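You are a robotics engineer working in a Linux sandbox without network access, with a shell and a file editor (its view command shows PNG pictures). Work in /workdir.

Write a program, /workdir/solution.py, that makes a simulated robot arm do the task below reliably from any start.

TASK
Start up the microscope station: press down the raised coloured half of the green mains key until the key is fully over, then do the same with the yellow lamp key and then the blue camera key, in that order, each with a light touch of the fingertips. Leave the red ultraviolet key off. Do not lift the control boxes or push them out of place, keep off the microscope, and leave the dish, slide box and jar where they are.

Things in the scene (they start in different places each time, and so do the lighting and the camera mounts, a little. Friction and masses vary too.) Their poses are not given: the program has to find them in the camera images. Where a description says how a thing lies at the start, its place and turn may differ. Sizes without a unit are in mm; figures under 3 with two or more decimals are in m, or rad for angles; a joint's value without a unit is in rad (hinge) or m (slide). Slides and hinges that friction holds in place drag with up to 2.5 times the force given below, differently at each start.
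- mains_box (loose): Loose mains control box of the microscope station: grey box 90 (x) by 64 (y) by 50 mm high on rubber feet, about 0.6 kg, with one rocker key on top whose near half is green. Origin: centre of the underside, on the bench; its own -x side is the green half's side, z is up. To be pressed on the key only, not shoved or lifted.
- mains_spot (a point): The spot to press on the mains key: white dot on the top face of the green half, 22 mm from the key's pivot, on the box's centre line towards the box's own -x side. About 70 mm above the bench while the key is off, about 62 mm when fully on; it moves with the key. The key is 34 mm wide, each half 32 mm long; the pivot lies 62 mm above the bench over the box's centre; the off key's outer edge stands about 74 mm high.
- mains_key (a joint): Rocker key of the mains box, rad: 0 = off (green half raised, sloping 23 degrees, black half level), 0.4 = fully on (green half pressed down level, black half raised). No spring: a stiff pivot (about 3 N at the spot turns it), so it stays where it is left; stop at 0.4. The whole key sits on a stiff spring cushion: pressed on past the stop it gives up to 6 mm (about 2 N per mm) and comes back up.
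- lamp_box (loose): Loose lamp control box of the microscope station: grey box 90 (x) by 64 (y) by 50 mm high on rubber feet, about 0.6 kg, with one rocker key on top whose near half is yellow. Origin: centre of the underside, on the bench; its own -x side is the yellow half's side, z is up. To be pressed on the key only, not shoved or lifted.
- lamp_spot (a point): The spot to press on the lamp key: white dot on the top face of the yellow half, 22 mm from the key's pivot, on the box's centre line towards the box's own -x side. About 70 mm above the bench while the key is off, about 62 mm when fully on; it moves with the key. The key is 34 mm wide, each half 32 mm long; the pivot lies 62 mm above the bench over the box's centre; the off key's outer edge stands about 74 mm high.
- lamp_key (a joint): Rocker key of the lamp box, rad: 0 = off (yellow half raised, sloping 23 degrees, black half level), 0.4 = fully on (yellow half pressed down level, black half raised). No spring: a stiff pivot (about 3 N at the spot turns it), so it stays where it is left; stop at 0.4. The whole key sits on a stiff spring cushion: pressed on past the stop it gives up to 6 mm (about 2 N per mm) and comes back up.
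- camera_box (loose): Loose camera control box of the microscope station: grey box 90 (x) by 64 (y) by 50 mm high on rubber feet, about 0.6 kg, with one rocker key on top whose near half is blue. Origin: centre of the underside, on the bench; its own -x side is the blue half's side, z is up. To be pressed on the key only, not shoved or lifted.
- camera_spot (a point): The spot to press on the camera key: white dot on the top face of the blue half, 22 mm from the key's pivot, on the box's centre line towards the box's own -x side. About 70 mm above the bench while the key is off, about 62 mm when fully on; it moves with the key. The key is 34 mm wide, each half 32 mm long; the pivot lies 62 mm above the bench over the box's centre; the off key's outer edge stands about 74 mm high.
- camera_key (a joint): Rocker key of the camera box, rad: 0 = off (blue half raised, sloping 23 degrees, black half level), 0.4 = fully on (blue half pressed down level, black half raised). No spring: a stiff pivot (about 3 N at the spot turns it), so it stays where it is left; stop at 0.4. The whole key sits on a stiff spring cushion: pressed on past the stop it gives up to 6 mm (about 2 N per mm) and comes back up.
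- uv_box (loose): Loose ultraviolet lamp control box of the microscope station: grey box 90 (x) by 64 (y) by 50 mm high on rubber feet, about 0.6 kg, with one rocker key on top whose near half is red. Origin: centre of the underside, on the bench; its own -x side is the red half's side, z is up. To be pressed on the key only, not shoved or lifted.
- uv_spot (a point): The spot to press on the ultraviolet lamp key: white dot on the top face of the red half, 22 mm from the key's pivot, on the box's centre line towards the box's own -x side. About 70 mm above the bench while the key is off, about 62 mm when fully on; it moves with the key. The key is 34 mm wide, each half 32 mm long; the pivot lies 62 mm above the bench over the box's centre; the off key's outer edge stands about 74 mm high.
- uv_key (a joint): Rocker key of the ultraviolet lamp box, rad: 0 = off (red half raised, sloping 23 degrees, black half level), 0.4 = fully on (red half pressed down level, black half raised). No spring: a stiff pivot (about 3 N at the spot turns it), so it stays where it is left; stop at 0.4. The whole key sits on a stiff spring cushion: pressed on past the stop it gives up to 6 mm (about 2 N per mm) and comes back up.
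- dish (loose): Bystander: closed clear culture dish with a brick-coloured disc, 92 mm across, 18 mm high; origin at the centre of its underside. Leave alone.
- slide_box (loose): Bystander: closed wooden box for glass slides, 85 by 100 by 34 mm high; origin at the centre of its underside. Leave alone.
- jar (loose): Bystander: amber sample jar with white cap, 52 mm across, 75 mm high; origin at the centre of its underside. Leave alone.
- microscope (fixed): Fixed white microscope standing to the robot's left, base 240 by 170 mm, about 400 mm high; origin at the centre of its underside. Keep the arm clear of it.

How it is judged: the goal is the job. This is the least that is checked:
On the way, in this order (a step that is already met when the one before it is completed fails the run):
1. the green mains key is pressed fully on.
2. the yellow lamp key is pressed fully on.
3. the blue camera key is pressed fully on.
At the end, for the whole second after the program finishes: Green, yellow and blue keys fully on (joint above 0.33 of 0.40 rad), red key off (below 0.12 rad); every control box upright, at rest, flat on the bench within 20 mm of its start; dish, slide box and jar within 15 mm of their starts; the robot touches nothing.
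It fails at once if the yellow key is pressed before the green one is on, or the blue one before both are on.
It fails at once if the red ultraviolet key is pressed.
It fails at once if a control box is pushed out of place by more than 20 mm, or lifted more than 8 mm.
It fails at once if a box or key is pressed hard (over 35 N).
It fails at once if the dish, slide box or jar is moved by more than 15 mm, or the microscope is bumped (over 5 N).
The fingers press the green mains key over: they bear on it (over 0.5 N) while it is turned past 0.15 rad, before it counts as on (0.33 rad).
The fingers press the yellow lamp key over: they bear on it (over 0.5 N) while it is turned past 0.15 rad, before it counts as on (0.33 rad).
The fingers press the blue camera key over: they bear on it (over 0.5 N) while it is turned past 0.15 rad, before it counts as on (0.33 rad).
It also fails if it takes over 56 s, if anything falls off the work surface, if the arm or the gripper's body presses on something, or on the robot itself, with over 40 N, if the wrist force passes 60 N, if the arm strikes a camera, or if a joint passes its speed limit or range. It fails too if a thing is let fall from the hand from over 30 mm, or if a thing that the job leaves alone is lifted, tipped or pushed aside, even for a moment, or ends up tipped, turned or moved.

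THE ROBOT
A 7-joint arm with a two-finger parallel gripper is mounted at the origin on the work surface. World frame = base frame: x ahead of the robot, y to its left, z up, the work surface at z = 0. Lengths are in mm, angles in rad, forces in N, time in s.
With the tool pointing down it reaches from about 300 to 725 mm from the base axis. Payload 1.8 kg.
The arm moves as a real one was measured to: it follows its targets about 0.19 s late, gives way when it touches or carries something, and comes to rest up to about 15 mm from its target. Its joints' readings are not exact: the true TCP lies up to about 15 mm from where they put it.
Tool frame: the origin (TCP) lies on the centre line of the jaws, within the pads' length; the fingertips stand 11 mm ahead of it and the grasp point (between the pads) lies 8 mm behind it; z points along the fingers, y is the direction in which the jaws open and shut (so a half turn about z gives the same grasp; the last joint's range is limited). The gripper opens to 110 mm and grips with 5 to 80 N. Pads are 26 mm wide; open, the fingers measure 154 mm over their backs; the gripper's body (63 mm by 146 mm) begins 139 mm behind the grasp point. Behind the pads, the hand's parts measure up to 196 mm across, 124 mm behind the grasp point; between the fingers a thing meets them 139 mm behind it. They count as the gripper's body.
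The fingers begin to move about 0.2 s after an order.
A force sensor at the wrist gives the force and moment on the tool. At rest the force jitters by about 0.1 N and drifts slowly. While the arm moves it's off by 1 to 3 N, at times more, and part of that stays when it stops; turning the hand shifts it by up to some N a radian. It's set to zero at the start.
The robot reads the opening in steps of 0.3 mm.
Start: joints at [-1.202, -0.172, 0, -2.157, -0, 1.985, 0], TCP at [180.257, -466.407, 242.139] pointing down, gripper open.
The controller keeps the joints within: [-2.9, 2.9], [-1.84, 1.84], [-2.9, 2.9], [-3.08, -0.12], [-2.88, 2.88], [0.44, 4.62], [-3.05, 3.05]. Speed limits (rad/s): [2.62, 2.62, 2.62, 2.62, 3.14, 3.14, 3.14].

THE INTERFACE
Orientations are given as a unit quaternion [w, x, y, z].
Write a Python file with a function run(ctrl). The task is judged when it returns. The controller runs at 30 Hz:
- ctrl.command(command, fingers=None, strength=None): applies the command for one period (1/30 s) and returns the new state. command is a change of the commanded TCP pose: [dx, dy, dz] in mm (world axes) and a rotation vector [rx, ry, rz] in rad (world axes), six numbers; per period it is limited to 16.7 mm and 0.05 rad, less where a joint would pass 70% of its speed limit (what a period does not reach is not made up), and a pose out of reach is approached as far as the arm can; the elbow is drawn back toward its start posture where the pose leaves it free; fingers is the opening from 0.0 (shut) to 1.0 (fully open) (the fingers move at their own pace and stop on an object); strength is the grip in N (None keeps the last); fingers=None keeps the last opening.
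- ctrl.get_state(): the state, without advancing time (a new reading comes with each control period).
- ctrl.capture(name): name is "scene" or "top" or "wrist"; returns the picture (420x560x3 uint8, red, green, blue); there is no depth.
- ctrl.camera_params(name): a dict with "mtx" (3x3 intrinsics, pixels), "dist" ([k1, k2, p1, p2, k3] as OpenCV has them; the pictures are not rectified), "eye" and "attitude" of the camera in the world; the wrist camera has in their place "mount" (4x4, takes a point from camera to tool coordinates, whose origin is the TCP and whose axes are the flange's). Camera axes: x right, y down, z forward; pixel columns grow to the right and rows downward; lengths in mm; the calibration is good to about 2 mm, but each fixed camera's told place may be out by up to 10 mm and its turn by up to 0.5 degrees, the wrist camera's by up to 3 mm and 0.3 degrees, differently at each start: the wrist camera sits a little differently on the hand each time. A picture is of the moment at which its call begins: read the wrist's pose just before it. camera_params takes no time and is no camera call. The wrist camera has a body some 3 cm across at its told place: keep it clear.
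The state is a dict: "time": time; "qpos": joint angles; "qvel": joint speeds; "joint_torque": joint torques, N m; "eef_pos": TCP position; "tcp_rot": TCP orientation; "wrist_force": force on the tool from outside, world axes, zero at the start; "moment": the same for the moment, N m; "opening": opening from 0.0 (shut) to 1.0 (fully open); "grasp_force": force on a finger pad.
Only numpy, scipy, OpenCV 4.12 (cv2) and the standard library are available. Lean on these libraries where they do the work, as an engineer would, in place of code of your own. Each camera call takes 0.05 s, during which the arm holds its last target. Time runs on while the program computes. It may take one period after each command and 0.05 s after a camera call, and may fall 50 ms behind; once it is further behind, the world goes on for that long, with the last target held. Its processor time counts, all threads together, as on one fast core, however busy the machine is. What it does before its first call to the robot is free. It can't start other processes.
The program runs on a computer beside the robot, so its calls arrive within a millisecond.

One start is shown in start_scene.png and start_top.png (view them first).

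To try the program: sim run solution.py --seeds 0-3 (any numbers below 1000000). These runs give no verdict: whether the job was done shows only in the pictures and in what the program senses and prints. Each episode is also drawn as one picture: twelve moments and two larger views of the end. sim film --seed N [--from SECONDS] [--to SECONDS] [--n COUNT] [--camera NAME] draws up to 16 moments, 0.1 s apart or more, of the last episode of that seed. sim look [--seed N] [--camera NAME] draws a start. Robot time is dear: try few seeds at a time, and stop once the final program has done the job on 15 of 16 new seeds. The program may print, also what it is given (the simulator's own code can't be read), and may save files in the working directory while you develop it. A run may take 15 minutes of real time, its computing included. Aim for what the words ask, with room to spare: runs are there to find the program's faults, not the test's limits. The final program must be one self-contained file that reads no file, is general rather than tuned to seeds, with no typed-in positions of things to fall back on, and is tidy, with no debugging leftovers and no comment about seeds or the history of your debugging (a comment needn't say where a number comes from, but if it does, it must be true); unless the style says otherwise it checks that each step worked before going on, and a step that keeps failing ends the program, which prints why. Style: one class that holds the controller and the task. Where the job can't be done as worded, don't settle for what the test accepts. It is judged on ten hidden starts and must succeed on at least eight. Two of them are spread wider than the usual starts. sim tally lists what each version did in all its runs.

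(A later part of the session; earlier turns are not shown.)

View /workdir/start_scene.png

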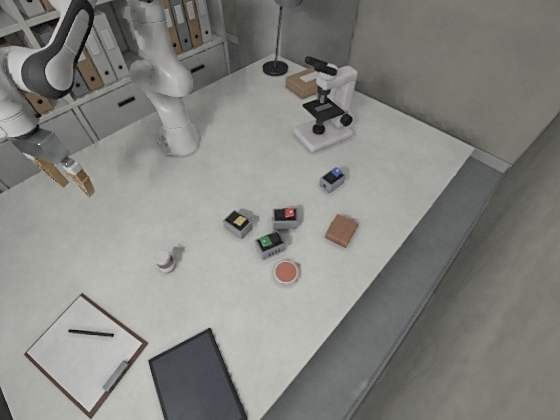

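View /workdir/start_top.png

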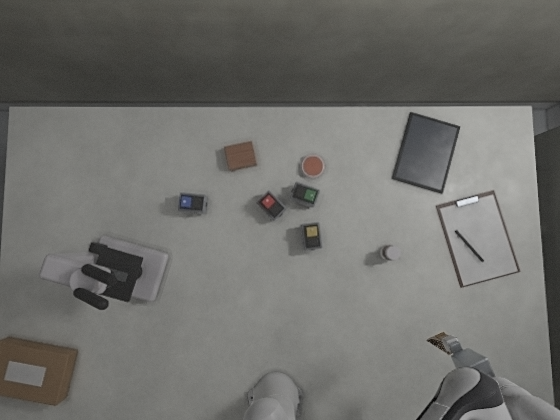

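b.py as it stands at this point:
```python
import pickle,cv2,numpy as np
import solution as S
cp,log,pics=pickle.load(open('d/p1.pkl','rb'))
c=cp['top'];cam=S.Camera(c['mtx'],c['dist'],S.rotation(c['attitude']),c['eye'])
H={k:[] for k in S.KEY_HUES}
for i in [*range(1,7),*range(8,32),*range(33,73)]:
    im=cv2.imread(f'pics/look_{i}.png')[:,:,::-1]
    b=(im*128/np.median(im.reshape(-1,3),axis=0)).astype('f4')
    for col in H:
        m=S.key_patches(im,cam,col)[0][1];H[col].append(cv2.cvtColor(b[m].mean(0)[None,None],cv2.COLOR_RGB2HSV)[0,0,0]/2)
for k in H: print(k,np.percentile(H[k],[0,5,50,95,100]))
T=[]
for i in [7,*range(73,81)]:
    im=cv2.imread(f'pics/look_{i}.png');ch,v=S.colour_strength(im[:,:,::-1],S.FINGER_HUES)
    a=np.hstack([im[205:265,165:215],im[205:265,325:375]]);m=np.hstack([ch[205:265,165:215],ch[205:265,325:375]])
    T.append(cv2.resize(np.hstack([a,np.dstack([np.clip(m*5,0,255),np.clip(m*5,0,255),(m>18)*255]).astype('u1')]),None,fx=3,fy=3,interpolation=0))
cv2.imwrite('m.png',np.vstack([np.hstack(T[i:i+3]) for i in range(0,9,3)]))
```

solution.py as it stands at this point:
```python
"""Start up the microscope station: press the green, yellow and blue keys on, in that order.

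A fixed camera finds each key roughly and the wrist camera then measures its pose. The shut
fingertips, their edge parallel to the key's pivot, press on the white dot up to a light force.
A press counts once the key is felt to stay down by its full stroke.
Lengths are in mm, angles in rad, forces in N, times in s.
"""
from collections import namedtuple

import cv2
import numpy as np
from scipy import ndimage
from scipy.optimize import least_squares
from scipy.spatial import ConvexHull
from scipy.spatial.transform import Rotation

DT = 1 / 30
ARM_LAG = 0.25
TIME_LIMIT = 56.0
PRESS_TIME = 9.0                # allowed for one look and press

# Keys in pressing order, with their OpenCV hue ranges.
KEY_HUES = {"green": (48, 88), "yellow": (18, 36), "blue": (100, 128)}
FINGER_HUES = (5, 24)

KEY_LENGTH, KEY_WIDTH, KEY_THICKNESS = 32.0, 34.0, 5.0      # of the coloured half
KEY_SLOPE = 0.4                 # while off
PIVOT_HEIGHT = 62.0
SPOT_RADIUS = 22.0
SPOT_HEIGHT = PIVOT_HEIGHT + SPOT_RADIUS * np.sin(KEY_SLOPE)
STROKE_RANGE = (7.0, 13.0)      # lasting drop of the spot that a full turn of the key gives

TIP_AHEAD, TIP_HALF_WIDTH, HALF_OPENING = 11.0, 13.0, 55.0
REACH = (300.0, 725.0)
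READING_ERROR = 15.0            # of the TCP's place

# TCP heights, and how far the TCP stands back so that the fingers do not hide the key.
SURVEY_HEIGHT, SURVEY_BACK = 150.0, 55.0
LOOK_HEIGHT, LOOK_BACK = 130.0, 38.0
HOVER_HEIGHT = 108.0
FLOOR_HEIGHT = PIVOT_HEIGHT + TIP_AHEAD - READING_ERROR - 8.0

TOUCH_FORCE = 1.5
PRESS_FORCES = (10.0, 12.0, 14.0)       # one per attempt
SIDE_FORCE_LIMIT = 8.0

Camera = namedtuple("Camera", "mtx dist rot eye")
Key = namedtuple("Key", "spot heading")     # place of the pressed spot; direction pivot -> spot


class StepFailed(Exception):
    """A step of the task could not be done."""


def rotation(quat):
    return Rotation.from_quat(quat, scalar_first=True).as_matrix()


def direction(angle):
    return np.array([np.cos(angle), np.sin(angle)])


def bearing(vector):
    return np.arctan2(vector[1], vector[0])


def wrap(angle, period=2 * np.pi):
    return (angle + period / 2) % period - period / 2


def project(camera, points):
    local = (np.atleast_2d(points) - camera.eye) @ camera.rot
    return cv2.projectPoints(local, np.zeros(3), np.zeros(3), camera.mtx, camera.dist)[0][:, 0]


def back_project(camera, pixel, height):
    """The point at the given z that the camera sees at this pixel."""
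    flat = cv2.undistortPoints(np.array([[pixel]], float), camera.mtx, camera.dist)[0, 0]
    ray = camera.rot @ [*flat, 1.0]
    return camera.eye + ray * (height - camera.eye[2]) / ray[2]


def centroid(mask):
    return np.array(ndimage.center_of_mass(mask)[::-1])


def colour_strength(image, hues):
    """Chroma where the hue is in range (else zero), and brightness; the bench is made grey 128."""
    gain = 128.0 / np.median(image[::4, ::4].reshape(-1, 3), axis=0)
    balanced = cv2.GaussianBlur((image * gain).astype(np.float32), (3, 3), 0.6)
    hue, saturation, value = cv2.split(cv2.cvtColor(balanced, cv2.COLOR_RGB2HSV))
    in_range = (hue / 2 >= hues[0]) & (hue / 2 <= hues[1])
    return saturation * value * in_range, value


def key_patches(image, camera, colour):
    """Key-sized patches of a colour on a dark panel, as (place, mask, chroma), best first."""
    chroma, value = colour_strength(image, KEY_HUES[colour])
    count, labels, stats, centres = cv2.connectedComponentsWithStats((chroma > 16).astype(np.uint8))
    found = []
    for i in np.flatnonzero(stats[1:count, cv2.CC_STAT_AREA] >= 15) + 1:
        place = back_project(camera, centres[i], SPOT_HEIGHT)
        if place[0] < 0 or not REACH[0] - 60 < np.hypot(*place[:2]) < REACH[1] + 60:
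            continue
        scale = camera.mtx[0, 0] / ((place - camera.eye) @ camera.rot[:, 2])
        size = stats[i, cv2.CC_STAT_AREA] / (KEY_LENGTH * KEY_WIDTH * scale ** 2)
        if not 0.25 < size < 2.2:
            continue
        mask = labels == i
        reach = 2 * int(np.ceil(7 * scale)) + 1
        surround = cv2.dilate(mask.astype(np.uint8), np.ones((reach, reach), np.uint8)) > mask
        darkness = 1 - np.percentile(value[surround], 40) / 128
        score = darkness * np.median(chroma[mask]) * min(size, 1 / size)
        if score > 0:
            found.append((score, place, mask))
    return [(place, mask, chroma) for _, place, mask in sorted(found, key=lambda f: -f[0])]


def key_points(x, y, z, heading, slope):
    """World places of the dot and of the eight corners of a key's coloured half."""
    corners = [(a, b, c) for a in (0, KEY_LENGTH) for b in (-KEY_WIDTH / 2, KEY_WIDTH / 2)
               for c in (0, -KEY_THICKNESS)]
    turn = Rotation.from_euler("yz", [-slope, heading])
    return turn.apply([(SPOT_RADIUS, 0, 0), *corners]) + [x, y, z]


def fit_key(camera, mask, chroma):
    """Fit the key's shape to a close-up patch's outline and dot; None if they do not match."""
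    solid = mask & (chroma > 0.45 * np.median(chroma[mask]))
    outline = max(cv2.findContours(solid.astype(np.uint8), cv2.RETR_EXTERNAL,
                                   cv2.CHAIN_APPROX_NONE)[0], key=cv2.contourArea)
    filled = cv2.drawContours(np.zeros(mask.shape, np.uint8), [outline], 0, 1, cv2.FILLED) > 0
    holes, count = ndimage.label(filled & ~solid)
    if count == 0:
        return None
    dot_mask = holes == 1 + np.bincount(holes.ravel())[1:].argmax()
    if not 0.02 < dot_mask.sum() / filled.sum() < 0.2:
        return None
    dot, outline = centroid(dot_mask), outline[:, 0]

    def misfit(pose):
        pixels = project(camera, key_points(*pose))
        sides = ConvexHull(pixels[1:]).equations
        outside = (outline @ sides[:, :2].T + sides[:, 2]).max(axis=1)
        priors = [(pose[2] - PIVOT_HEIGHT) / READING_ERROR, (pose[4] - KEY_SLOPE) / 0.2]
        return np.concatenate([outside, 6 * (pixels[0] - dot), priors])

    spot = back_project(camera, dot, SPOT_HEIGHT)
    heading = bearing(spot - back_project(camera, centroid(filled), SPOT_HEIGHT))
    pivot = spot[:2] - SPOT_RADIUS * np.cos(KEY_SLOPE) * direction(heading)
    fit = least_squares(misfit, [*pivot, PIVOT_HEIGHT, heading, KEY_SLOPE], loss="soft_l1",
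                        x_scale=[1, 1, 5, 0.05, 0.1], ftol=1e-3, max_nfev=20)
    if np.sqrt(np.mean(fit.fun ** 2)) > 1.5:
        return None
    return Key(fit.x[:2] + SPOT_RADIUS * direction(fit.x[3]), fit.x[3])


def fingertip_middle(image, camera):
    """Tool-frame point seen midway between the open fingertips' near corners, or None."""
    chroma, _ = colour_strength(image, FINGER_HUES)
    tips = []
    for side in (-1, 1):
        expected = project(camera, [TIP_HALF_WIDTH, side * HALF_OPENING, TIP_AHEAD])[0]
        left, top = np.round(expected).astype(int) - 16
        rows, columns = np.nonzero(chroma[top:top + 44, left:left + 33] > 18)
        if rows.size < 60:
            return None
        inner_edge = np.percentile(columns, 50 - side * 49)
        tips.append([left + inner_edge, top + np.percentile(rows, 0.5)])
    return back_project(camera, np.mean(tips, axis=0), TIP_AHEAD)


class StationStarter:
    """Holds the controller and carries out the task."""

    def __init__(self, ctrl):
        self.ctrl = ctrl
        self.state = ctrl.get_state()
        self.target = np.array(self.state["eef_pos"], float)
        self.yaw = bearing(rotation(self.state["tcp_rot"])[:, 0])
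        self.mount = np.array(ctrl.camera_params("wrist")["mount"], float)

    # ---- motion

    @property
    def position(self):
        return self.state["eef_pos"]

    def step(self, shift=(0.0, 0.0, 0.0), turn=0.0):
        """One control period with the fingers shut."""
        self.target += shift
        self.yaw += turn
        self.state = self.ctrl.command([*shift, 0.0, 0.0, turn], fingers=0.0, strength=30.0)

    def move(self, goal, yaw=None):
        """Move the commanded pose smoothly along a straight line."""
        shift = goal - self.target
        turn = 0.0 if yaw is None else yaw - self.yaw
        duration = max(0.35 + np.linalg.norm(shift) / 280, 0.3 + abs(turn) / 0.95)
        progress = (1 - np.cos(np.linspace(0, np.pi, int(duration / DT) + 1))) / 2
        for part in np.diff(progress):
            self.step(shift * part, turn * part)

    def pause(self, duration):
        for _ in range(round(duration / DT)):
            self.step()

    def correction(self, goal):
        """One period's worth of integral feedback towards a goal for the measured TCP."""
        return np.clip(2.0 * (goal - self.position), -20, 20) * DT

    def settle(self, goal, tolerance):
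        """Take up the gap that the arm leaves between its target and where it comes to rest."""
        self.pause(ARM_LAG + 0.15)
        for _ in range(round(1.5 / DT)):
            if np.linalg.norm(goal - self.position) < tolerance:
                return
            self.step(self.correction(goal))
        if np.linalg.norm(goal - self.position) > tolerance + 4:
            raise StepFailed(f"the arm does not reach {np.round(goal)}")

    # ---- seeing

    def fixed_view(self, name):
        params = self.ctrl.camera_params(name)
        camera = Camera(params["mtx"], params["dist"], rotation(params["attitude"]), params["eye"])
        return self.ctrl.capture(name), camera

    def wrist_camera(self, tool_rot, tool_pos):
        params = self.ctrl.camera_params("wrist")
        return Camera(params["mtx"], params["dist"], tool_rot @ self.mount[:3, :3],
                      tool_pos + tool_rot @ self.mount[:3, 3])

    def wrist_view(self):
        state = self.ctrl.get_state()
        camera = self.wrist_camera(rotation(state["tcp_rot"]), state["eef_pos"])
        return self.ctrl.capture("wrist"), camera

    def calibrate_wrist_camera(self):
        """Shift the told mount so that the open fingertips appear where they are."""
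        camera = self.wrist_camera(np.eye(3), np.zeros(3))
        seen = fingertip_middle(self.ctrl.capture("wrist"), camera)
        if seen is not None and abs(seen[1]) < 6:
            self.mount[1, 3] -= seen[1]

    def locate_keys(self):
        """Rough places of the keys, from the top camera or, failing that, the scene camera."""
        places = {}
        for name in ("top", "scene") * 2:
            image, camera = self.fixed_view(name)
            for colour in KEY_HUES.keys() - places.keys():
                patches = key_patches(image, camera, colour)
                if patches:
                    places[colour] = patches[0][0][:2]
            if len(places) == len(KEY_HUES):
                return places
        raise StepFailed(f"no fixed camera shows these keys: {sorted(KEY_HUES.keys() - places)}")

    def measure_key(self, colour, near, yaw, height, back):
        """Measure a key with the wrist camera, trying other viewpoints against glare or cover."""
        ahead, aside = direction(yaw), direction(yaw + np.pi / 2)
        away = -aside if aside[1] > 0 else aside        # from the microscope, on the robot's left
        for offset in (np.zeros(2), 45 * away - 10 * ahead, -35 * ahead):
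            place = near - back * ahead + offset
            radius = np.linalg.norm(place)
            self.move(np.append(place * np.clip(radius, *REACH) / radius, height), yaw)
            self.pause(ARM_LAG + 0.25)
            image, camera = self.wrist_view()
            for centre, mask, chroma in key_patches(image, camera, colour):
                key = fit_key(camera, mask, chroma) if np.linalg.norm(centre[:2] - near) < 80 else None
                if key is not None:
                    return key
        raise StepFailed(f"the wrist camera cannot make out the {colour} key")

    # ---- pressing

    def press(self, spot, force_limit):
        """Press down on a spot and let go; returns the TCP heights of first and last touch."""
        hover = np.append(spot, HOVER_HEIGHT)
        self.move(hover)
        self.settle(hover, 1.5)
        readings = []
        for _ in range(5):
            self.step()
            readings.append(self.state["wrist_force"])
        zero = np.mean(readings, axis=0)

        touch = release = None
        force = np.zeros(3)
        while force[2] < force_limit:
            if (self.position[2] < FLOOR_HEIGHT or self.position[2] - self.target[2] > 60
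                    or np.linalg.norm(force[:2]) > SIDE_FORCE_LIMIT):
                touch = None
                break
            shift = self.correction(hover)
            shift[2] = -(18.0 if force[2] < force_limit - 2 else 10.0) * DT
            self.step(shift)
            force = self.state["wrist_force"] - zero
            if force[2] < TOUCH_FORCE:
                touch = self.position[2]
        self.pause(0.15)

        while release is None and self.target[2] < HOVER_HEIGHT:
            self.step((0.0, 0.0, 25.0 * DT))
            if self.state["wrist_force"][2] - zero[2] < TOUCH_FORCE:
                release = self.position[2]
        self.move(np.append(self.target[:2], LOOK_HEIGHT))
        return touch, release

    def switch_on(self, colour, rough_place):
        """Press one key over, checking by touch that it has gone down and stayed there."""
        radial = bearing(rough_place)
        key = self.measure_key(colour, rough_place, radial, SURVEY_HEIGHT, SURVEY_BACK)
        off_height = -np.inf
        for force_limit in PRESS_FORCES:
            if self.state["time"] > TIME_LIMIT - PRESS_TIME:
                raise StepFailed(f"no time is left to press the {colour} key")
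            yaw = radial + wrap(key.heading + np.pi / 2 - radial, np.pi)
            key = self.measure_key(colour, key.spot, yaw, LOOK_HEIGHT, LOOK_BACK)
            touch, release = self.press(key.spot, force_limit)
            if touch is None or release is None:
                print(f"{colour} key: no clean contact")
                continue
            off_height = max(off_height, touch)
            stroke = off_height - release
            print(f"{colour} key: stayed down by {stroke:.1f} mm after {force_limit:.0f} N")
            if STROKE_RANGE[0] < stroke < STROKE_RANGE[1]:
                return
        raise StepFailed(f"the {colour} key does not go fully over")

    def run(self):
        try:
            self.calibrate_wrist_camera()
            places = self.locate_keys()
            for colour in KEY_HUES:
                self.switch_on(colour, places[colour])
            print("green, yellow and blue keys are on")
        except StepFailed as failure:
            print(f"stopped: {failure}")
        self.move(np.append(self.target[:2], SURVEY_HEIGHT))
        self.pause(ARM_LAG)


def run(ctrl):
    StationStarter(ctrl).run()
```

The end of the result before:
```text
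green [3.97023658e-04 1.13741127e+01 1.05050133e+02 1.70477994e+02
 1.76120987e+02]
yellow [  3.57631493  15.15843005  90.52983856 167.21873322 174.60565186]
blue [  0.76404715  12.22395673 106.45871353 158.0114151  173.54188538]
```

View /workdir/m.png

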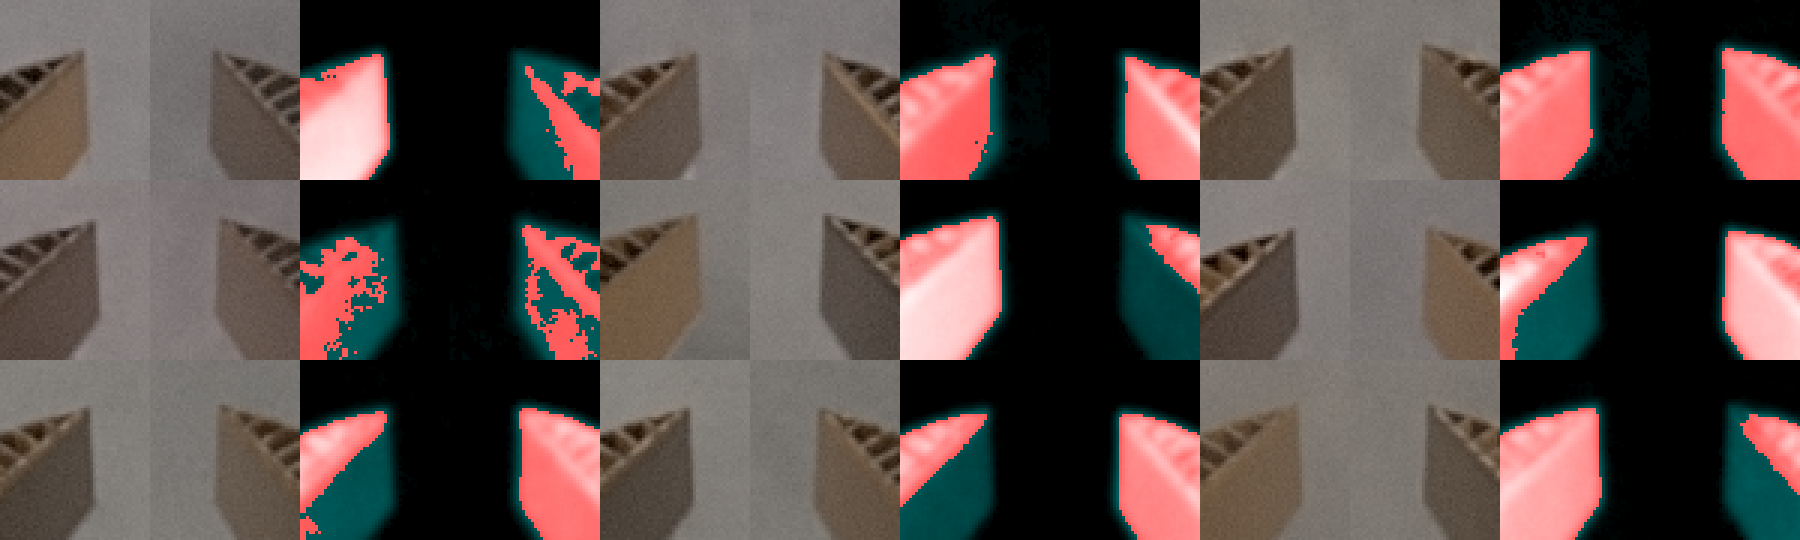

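```bash
cd /workdir; python3 - <<'E'
s=open('solution.py').read()
a=s.index('def fingertip_middle');b=s.index('class StationStarter')
s=s[:a]+'''def fingertip_offset(image, camera):
    """Tool y at which the camera sees the middle of the open jaws; None if a tip is unclear."""
    edges = []
    for side in (-1, 1):
        column, row = np.round(project(camera, [0, side * HALF_OPENING, TIP_AHEAD])[0]).astype(int)
        blue = image[row - 3:row + 8, column - 12:column + 13, 2].mean(axis=0)
        darkening = -side * np.gradient(blue)       # from the bench towards the brown finger
        if darkening.max() < 0.04 * blue.max():
            return None
        edges.append([column - 12 + darkening.argmax(), row])
    return back_project(camera, np.mean(edges, axis=0), TIP_AHEAD)[1]


'''+s[b:]
s=s.replace('''        seen = fingertip_middle(self.ctrl.capture("wrist"), camera)
        if seen is not None and abs(seen[1]) < 6:
            self.mount[1, 3] -= seen[1]
''','''        offset = fingertip_offset(self.ctrl.capture("wrist"), camera)
        if offset is not None and abs(offset) < 6:
            self.mount[1, 3] -= offset
''')
s=s.replace('FINGER_HUES = (5, 24)\n','MIN_CHROMA = {"green": 10, "yellow": 16, "blue": 16}\n')
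s=s.replace('''    count, labels, stats, centres = cv2.connectedComponentsWithStats((chroma > 16).astype(np.uint8))
''','''    coloured = (chroma > MIN_CHROMA[colour]).astype(np.uint8)
    count, labels, stats, centres = cv2.connectedComponentsWithStats(coloured)
''')
s=s.replace("sides[:, 2]).max(axis=1)","sides[:, 2]).max(axis=1) + 0.5    # pixel rims")
open('solution.py','w').write(s)
E
sed -i 's/fingertip_middle/fingertip_offset/' a.py; python3 a.py; sed -i 's/im\*128/im*128./; /^T=\[\]/,$d' b.py; python3 b.py
cat > dev.py <<'E'
E
cat > mkdev.sh <<'E'
sed '/^def run(ctrl)/,$d' solution.py > dev.py
cat >> dev.py <<'F'
import pickle
class Dev(StationStarter):
    def step(self,*a,**k):
        super().step(*a,**k); self.log.append((self.target.copy(),self.yaw,self.state))
    def wrist_view(self):
        r=super().wrist_view(); self.pics.append((r[0],tuple(r[1]),self.state['time'])); return r
    def press(self,spot,f):
        t=self.state['time'];r=super().press(spot,f); print('  press',spot.round(1),r,round(t,1),round(self.state['time'],1)); self.spots.append((spot,self.yaw,t,self.state['time'])); return r
def run(ctrl):
    d=Dev(ctrl);d.log=[];d.pics=[];d.spots=[];d.run();print('mount',d.mount[1,3],'T',d.state['time'])
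    pickle.dump((d.log,d.pics,d.spots),open('d/%d.pkl'%d.spots[0][0][0],'wb'))
F
E
sh mkdev.sh; sim run dev.py --seeds 3,17
```

```text
19 blue [(array([475.73, -36.67,  70.57]), np.int64(167), np.float32(39.837845)), (array([  93.06, -637.54,   70.57]), np.int64(149), np.float32(18.9805))]
20 yellow [(array([651.53, 133.24,  70.57]), np.int64(154), np.float32(35.617516)), (array([110.35, 762.88,  70.57]), np.int64(27), np.float32(20.248985))]
30 yellow [(array([ 437.27, -327.05,   70.57]), np.int64(164), np.float32(40.261475)), (array([100.65, 776.63,  70.57]), np.int64(143), np.float32(20.447853))]
71 yellow [(array([ 529.33, -220.31,   70.57]), np.int64(149), np.float32(34.149475)), (array([109.99, 751.58,  70.57]), np.int64(32), np.float32(21.13308))]
scene green [array([ 508.28, -329.23,   70.57])]
scene yellow [array([693.87,   4.43,  70.57])]
scene blue [array([ 617.15, -175.74,   70.57])]
-2.4352902569389974
0.5123414703170734
-0.2245726663821035
-0.2245726663821035
0.5123414703170734
0.5123414703170734
-0.9614826533039738
-0.9614826533039738
1.2492597765748772
   fit [ 486.88 -326.18   73.77   -0.68    0.42] 0.4665337157258077 6
green Key(spot=array([ 504.01, -339.98]), heading=np.float64(-0.6782486307884193)) 0.025418758392333984
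   fit [ 607.97 -166.51   66.7    -1.31    0.42] 0.4081345503482336 7
blue Key(spot=array([ 613.66, -187.76]), heading=np.float64(-1.3095341496205346)) 0.03702116012573242
   fit [ 487.53 -327.18   72.86   -0.66    0.49] 1.4307092839693303 7
green Key(spot=array([ 504.97, -340.59]), heading=np.float64(-0.6551226662993507)) 0.033530235290527344
   fit [ 607.56 -165.65   65.71   -1.31    0.42] 0.5108210446245698 12
blue Key(spot=array([ 613.25, -186.9 ]), heading=np.float64(-1.309526468199869)) 0.04247879981994629
green None 0.011580228805541992
   fit [ 607.71 -164.92   65.08   -1.31    0.42] 0.45642055657208697 14
blue Key(spot=array([ 613.47, -186.15]), heading=np.float64(-1.3059587477216246)) 0.03692960739135742
green None 0.01023721694946289
   fit [ 607.9  -163.52   64.09   -1.31    0.41] 0.5101354345448582 17
blue Key(spot=array([ 613.64, -184.76]), heading=np.float64(-1.3068810935377675)) 0.04696846008300781
   fit [ 487.47 -326.5    72.84   -0.66    0.22] 1.0590938500082614 6
green Key(spot=array([ 504.92, -339.91]), heading=np.float64(-0.6552060988839529)) 0.02725958824157715
   fit [ 607.1  -165.5    34.18    0.51    0.29] 5.231011892105763 20
blue None 0.054795026779174805
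green [65.11776733 65.58804779 67.8768959  70.38906136 71.93592834]
yellow [20.51547623 21.05497675 24.09264374 28.58553638 30.05248451]
blue [111.35137177 111.93316383 113.16884232 114.00063248 114.84798431]
seed 3: ran (33.63 s)
  peaks (forces smoothed over 0.04 s; joint_speed as a share of its limit): {'wrist_N': 11.37, 'joint_speed': 0.45}
  printed:
      press [ 578.8 -159.8] (np.float64(90.63809096065175), np.float64(80.51362131900974)) 4.5 11.1
    green key: stayed down by 10.1 mm after 10 N
      press [639.1  -7.7] (np.float64(89.9958263837507), np.float64(80.97991867659529)) 14.5 21.4
    yellow key: stayed down by 9.0 mm after 10 N
      press [489.6 266.6] (np.float64(88.6631520418176), np.float64(79.95116607682908)) 25.0 31.7
    blue key: stayed down by 8.7 mm after 10 N
    green, yellow and blue keys are on
    mount 4.743154825494127 T 32.3333
seed 17: ran (38.73 s)
  peaks (forces smoothed over 0.04 s; joint_speed as a share of its limit): {'wrist_N': 11.24, 'joint_speed': 0.42}
  printed:
      press [490.6 321.6] (np.float64(88.61324285634758), np.float64(80.32310240877031)) 6.2 13.5
    green key: stayed down by 8.3 mm after 10 N
      press [587.6  99.3] (np.float64(88.47517831125968), np.float64(80.39948881776662)) 18.8 26.0
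    yellow key: stayed down by 8.1 mm after 10 N
      press [ 608.7 -363.4] (np.float64(91.2196415213935), np.float64(82.02843329514384)) 30.3 36.8
    blue key: stayed down by 9.2 mm after 10 N
    green, yellow and blue keys are on
    mount 5.1116520257635045 T 37.4333
seed 3 drawn, picture: /workdir/pics/film_4_3.png
seed 17 drawn, picture: /workdir/pics/film_4_17.png
2 run
```

View /workdir/pics/film_4_17.png

```bash
cd /workdir; cat > c.py <<'E'
import pickle,cv2,numpy as np,sys
import solution as S
np.set_printoptions(precision=2,suppress=True,linewidth=200)
ls=S.least_squares
def L(*a,**k):
    f=ls(*a,**k);print('   fit',f.x,np.sqrt(np.mean(f.fun**2)).round(2),f.nfev);return f
S.least_squares=L
rows=[]
for f in sys.argv[1:]:
    log,pics,spots=pickle.load(open(f,'rb'));T=[];C=[]
    for (spot,yaw,t0,t1),col in zip(spots,S.KEY_HUES):
        g=np.full((300,600,3),255,'u1')
        Lg=[l for l in log if t0<l[2]['time']<t1]
        z=np.array([l[2]['eef_pos'] for l in Lg]);F=np.array([l[2]['wrist_force'][2] for l in Lg]);F-=F[35]
        for k in range(0,13,2): cv2.line(g,(0,280-k*20),(600,280-k*20),(220,)*3)
        for k in range(0,600,50): cv2.line(g,(k,0),(k,300),(220,)*3)
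        cv2.polylines(g,[np.c_[(96-z[:,2])*25,280-F*20].astype('i4')],0,(0,0,0));C.append(g)
        e=(z[:,:2]-spot)@np.array([S.direction(yaw),S.direction(yaw+np.pi/2)]).T
        print(col,'err at touch',e[np.argmax(F>1.5)],'peak',e[F.argmax()])
    rows.append(np.hstack(C))
    for im,cam,t in pics:
        col=list(S.KEY_HUES)[min(2,sum(t>s[3] for s in spots))];cam=S.Camera(*cam)
        for p in S.key_patches(im,cam,col): print(t,col,S.fit_key(cam,p[1],p[2]))
        T.append(cv2.resize(im[110:260,190:340,::-1],(300,300)))
    rows.append(np.hstack(T[:6]))
cv2.imwrite('m.png',np.vstack(rows))
E
python3 c.py d/578.pkl d/490.pkl; sim film --seed 17 --from 4 --to 14 --n 6 --camera scene
```

View /workdir/m.png

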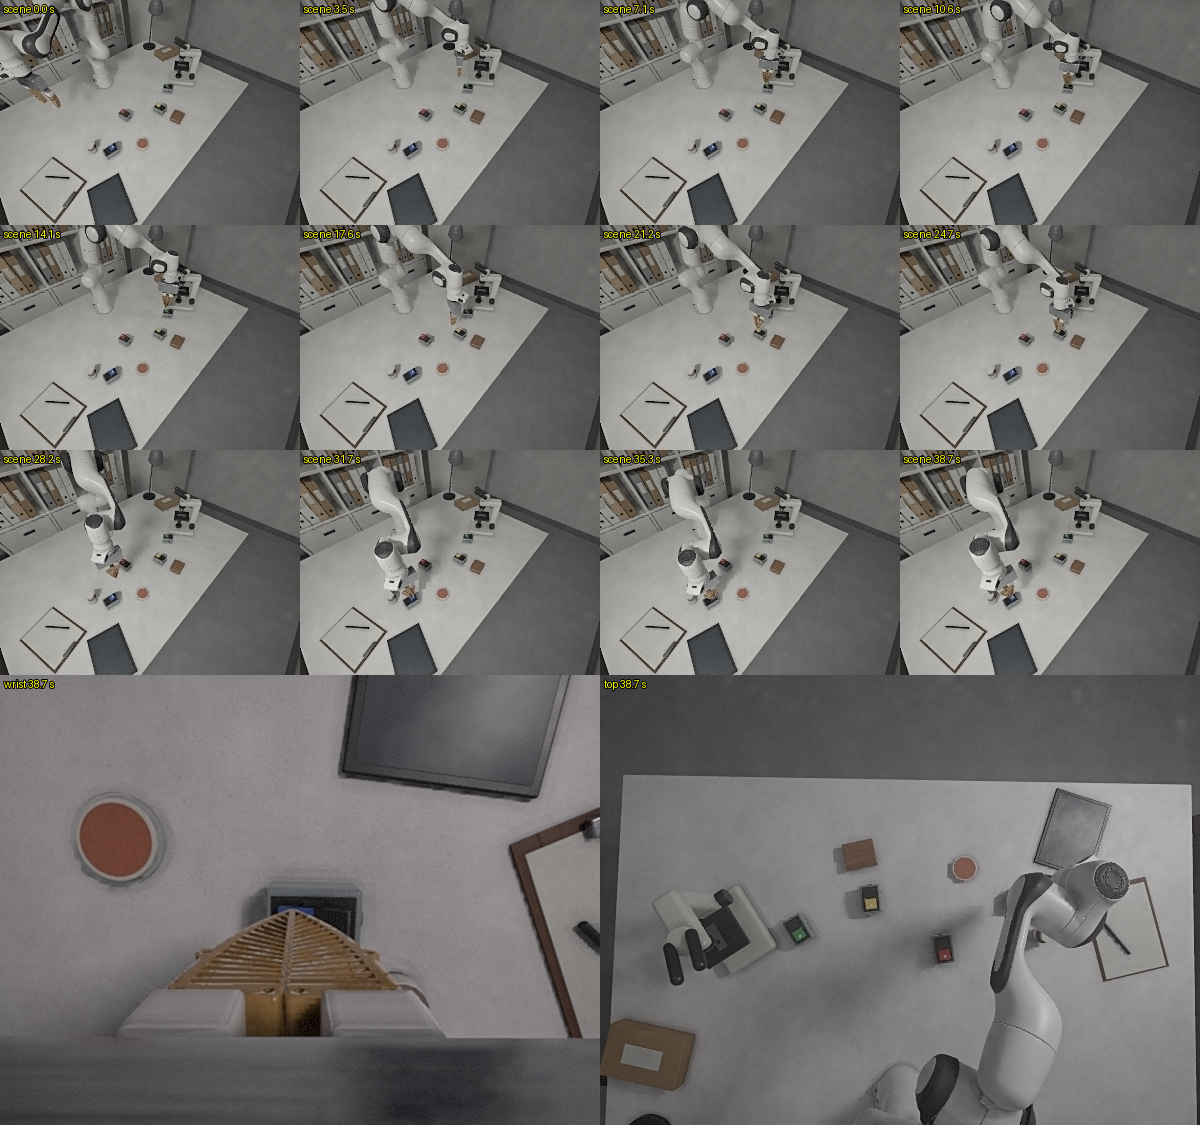

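```text
green err at touch [-0.18 -0.83] peak [ 0.32 -2.87]
yellow err at touch [-0.59 -0.17] peak [-0.19  1.84]
blue err at touch [ 0.84 -0.63] peak [1.51 0.3 ]
   fit [ 563.23 -143.88   79.21   -0.81    0.46] 0.41 6
2.6333 green Key(spot=array([ 578.47, -159.74]), heading=np.float64(-0.80545455678416))
   fit [ 563.57 -143.86   75.58   -0.81    0.46] 0.37 7
4.55 green Key(spot=array([ 578.77, -159.77]), heading=np.float64(-0.8082931337327833))
   fit [622.25 -21.73  83.57   0.67   0.42] 0.47 7
12.7333 yellow Key(spot=array([639.5 ,  -8.08]), heading=np.float64(0.6694726343086346))
   fit [621.95 -21.39  78.68   0.67   0.35] 0.41 6
14.5167 yellow Key(spot=array([639.15,  -7.67]), heading=np.float64(0.673111529119746))
   fit [508.33 254.73  77.69   2.58   0.41] 0.38 7
23.6333 blue Key(spot=array([489.67, 266.37]), heading=np.float64(2.583980537807152))
   fit [508.37 255.14  74.14   2.59   0.42] 0.4 7
25.0167 blue Key(spot=array([489.6 , 266.61]), heading=np.float64(2.5928552607007798))
green err at touch [ 0.2  -2.84] peak [ 0.39 -1.69]
yellow err at touch [ 0.16 -2.58] peak [ 0.3  -1.54]
blue err at touch [-2.39  0.73] peak [-0.83  1.07]
   fit [511.09 332.11  80.09  -2.59   0.4 ] 0.39 7
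3.8333 green Key(spot=array([492.33, 320.64]), heading=np.float64(-2.5926784515773917))
   fit [509.3  333.25  77.76  -2.58   0.38] 0.43 6
6.25 green Key(spot=array([490.64, 321.58]), heading=np.float64(-2.582624569830197))
   fit [611.02 100.75  81.41  -3.03   0.42] 0.43 6
16.3333 yellow Key(spot=array([589.16,  98.24]), heading=np.float64(-3.0271988744743035))
16.3333 yellow None
   fit [609.52 101.7   77.97  -3.03   0.44] 0.54 7
18.75 yellow Key(spot=array([587.64,  99.35]), heading=np.float64(-3.034615386012231))
18.75 yellow None
   fit [ 604.04 -385.19   76.67    1.38    0.45] 0.67 7
29.1 blue Key(spot=array([ 608.26, -363.6 ]), heading=np.float64(1.3777322617456873))
   fit [ 604.41 -384.96   74.09    1.37    0.46] 0.64 7
30.2833 blue Key(spot=array([ 608.74, -363.39]), heading=np.float64(1.3730314279770488))
picture: /workdir/pics/part_0_17.png
```

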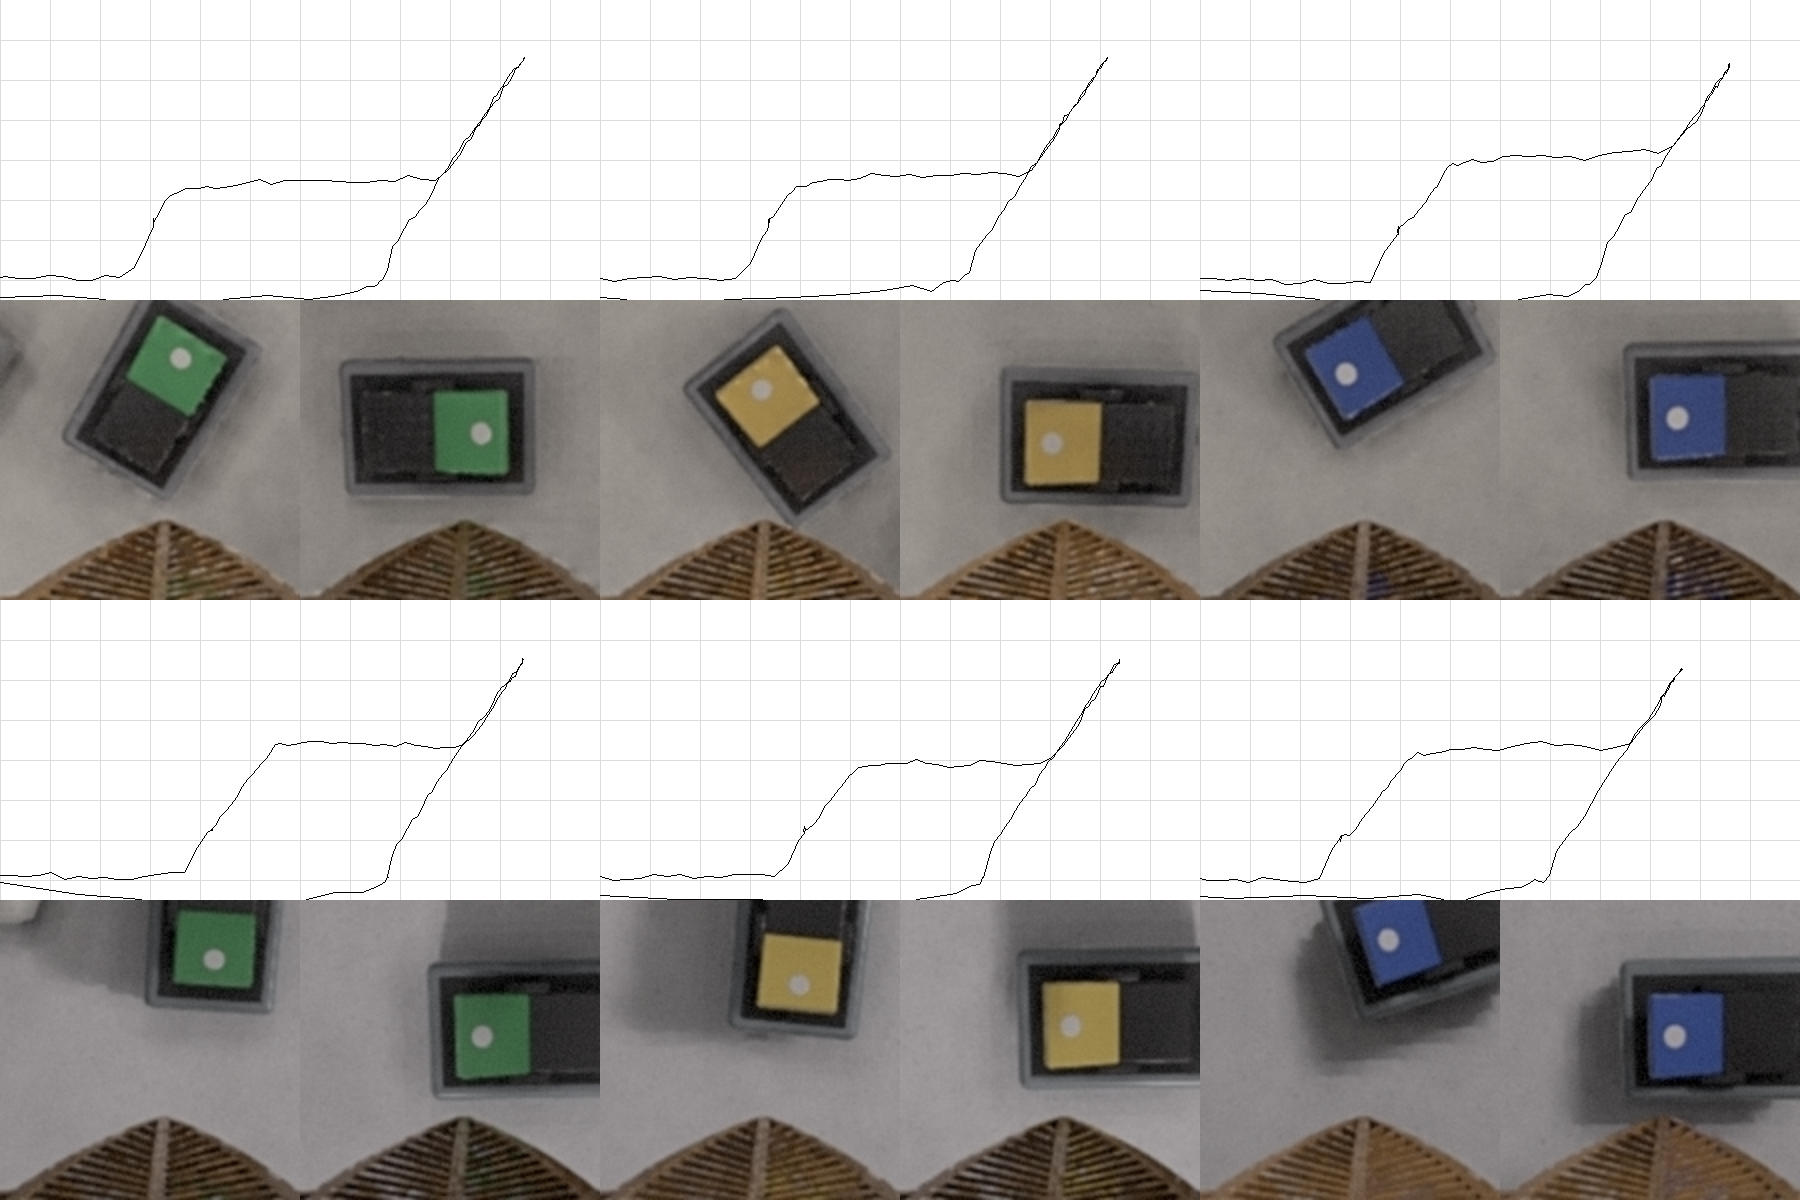

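```bash
cd /workdir; sim film --seed 17 --from 4 --to 14 --n 6 --camera top;  sim film --seed 17 --from 3.5 --to 7 --n 6 --camera wrist; python3 -c "
import cv2,glob,numpy as np
I=[cv2.imread(f) for f in sorted(glob.glob('pics/part_*_17.png'))];print([i.shape for i in I]);cv2.imwrite('m.png',np.vstack(I))"
```

View /workdir/m.png

```text
picture: /workdir/pics/part_1_17.png
picture: /workdir/pics/part_2_17.png
[(600, 1200, 3), (600, 1200, 3), (600, 1200, 3)]
```

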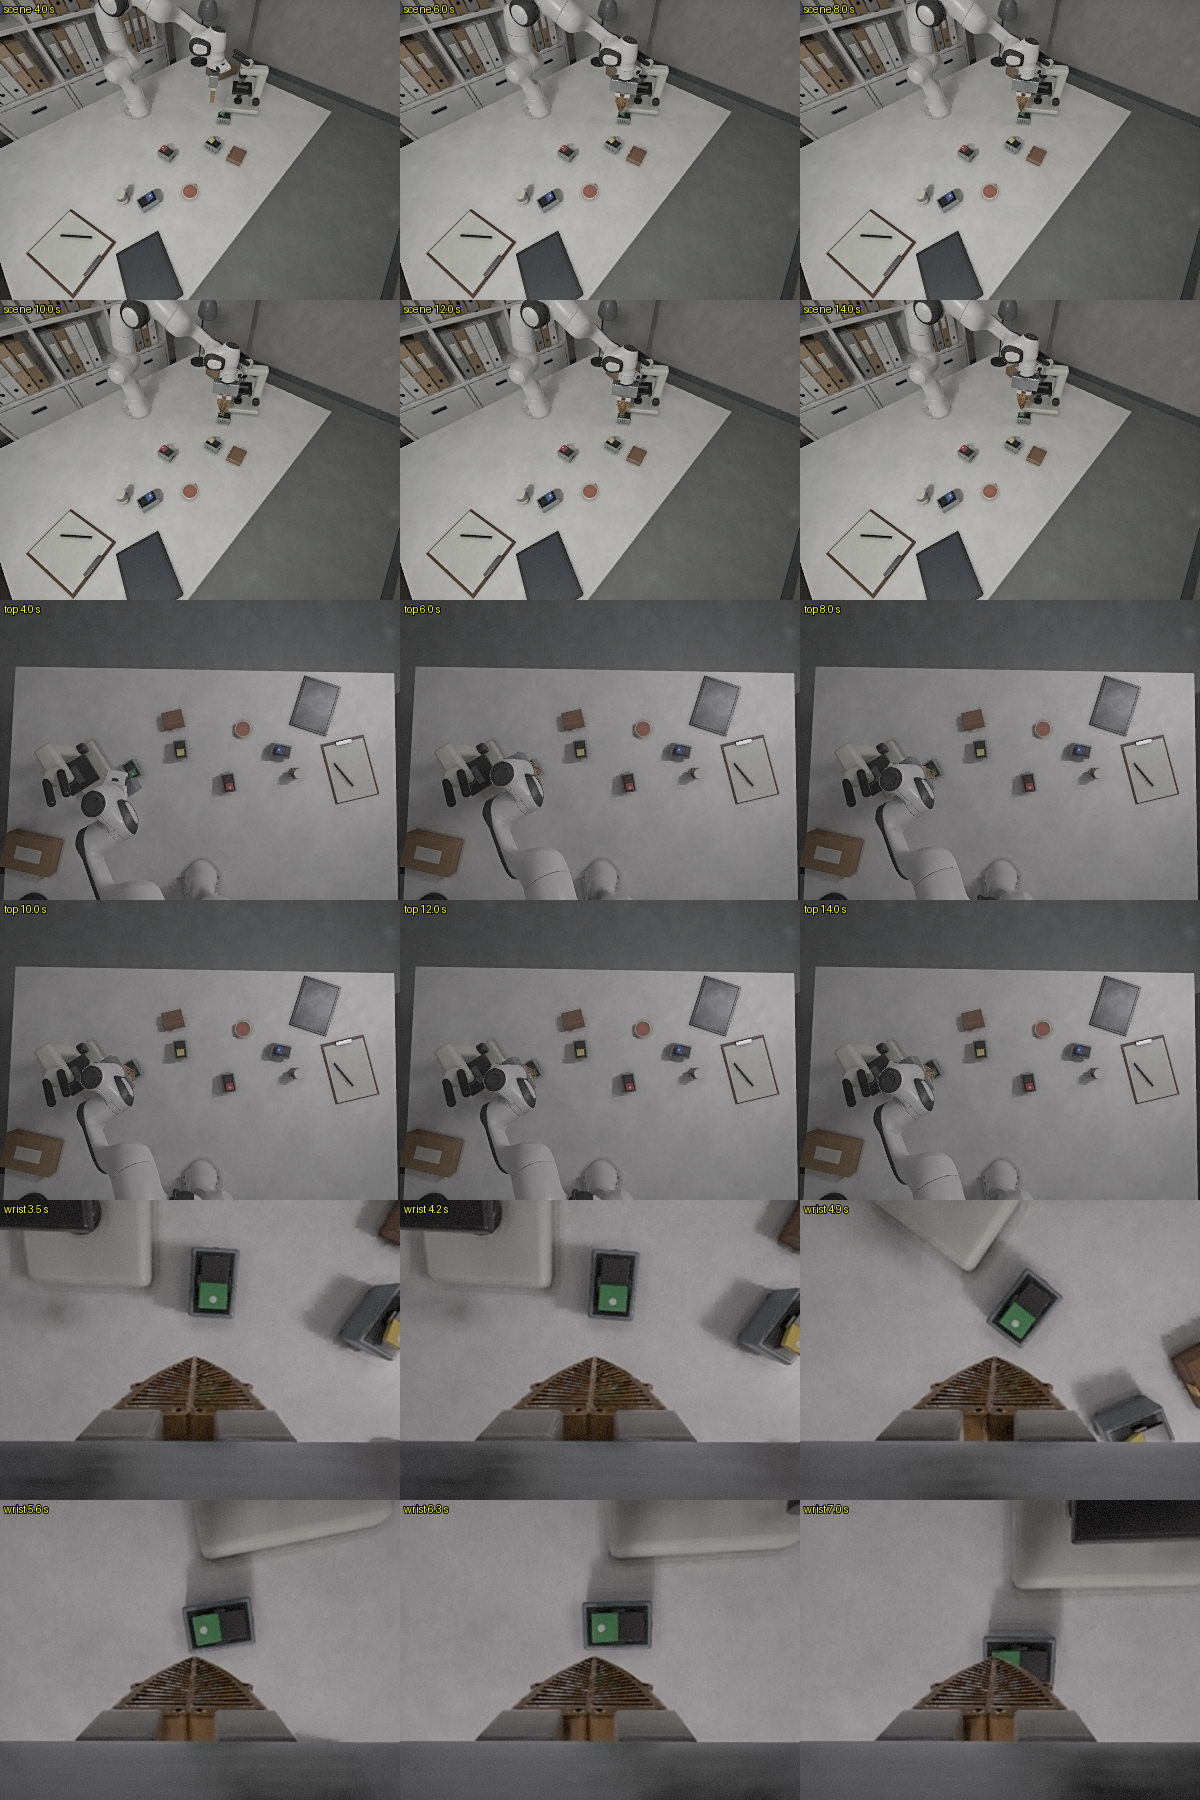

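```bash
cd /workdir; cat > e.py <<'E'
import pickle,cv2,numpy as np
cp,log,pics=pickle.load(open('d/p1.pkl','rb'))
a=cv2.resize(pics[1][2][190:330,10:170,::-1],None,fx=5,fy=5,interpolation=cv2.INTER_CUBIC)
b=cv2.resize(pics[0][2][20:160,240:400,::-1],None,fx=5,fy=5,interpolation=cv2.INTER_CUBIC)
cv2.imwrite('m.png',np.hstack([a,b]))
def fk(q):
    T=np.eye(4);O=[]
    for (a,d,al),t in zip([(0,333,0),(0,0,-1),(0,316,1),(82.5,0,1),(-82.5,384,-1),(0,0,1),(88,0,1),(0,107,0)],[*q,0]):
        al*=np.pi/2;c,s,ca,sa=np.cos(t),np.sin(t),np.cos(al),np.sin(al)
        T=T@np.array([[c,-s,0,a],[s*ca,c*ca,-sa,-sa*d],[s*sa,c*sa,ca,ca*d],[0,0,0,1]]);O.append(T)
    return O
log,_,sp=pickle.load(open('d/490.pkl','rb'))
s=min([l[2] for l in log if l[2]['time']<14],key=lambda s:s['eef_pos'][2]);print(s['eef_pos'],s['qpos'])
for T in fk(s['qpos'])[3:]: print(T[:3,3].round(),T[:3,1].round(2),T[:3,2].round(2))
E
python3 e.py
```

View /workdir/m.png

```text
[491.87633312 322.79374327  75.07801963] [ 0.54902019  0.26593441  0.03688047 -2.06428684 -0.02617732  2.33705923
 -1.52425712]
[137.  87. 616.] [ 0.6   0.41 -0.69] [ 0.55 -0.83 -0.01]
[416. 274. 412.] [-0.57  0.82 -0.01] [ 0.6   0.41 -0.69]
[416. 274. 412.] [-0.01  0.    1.  ] [ 0.57 -0.82  0.01]
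[488. 324. 412.] [0.85 0.53 0.01] [ 0.01 -0.   -1.  ]
[489. 324. 305.] [0.85 0.53 0.01] [ 0.01 -0.   -1.  ]
```

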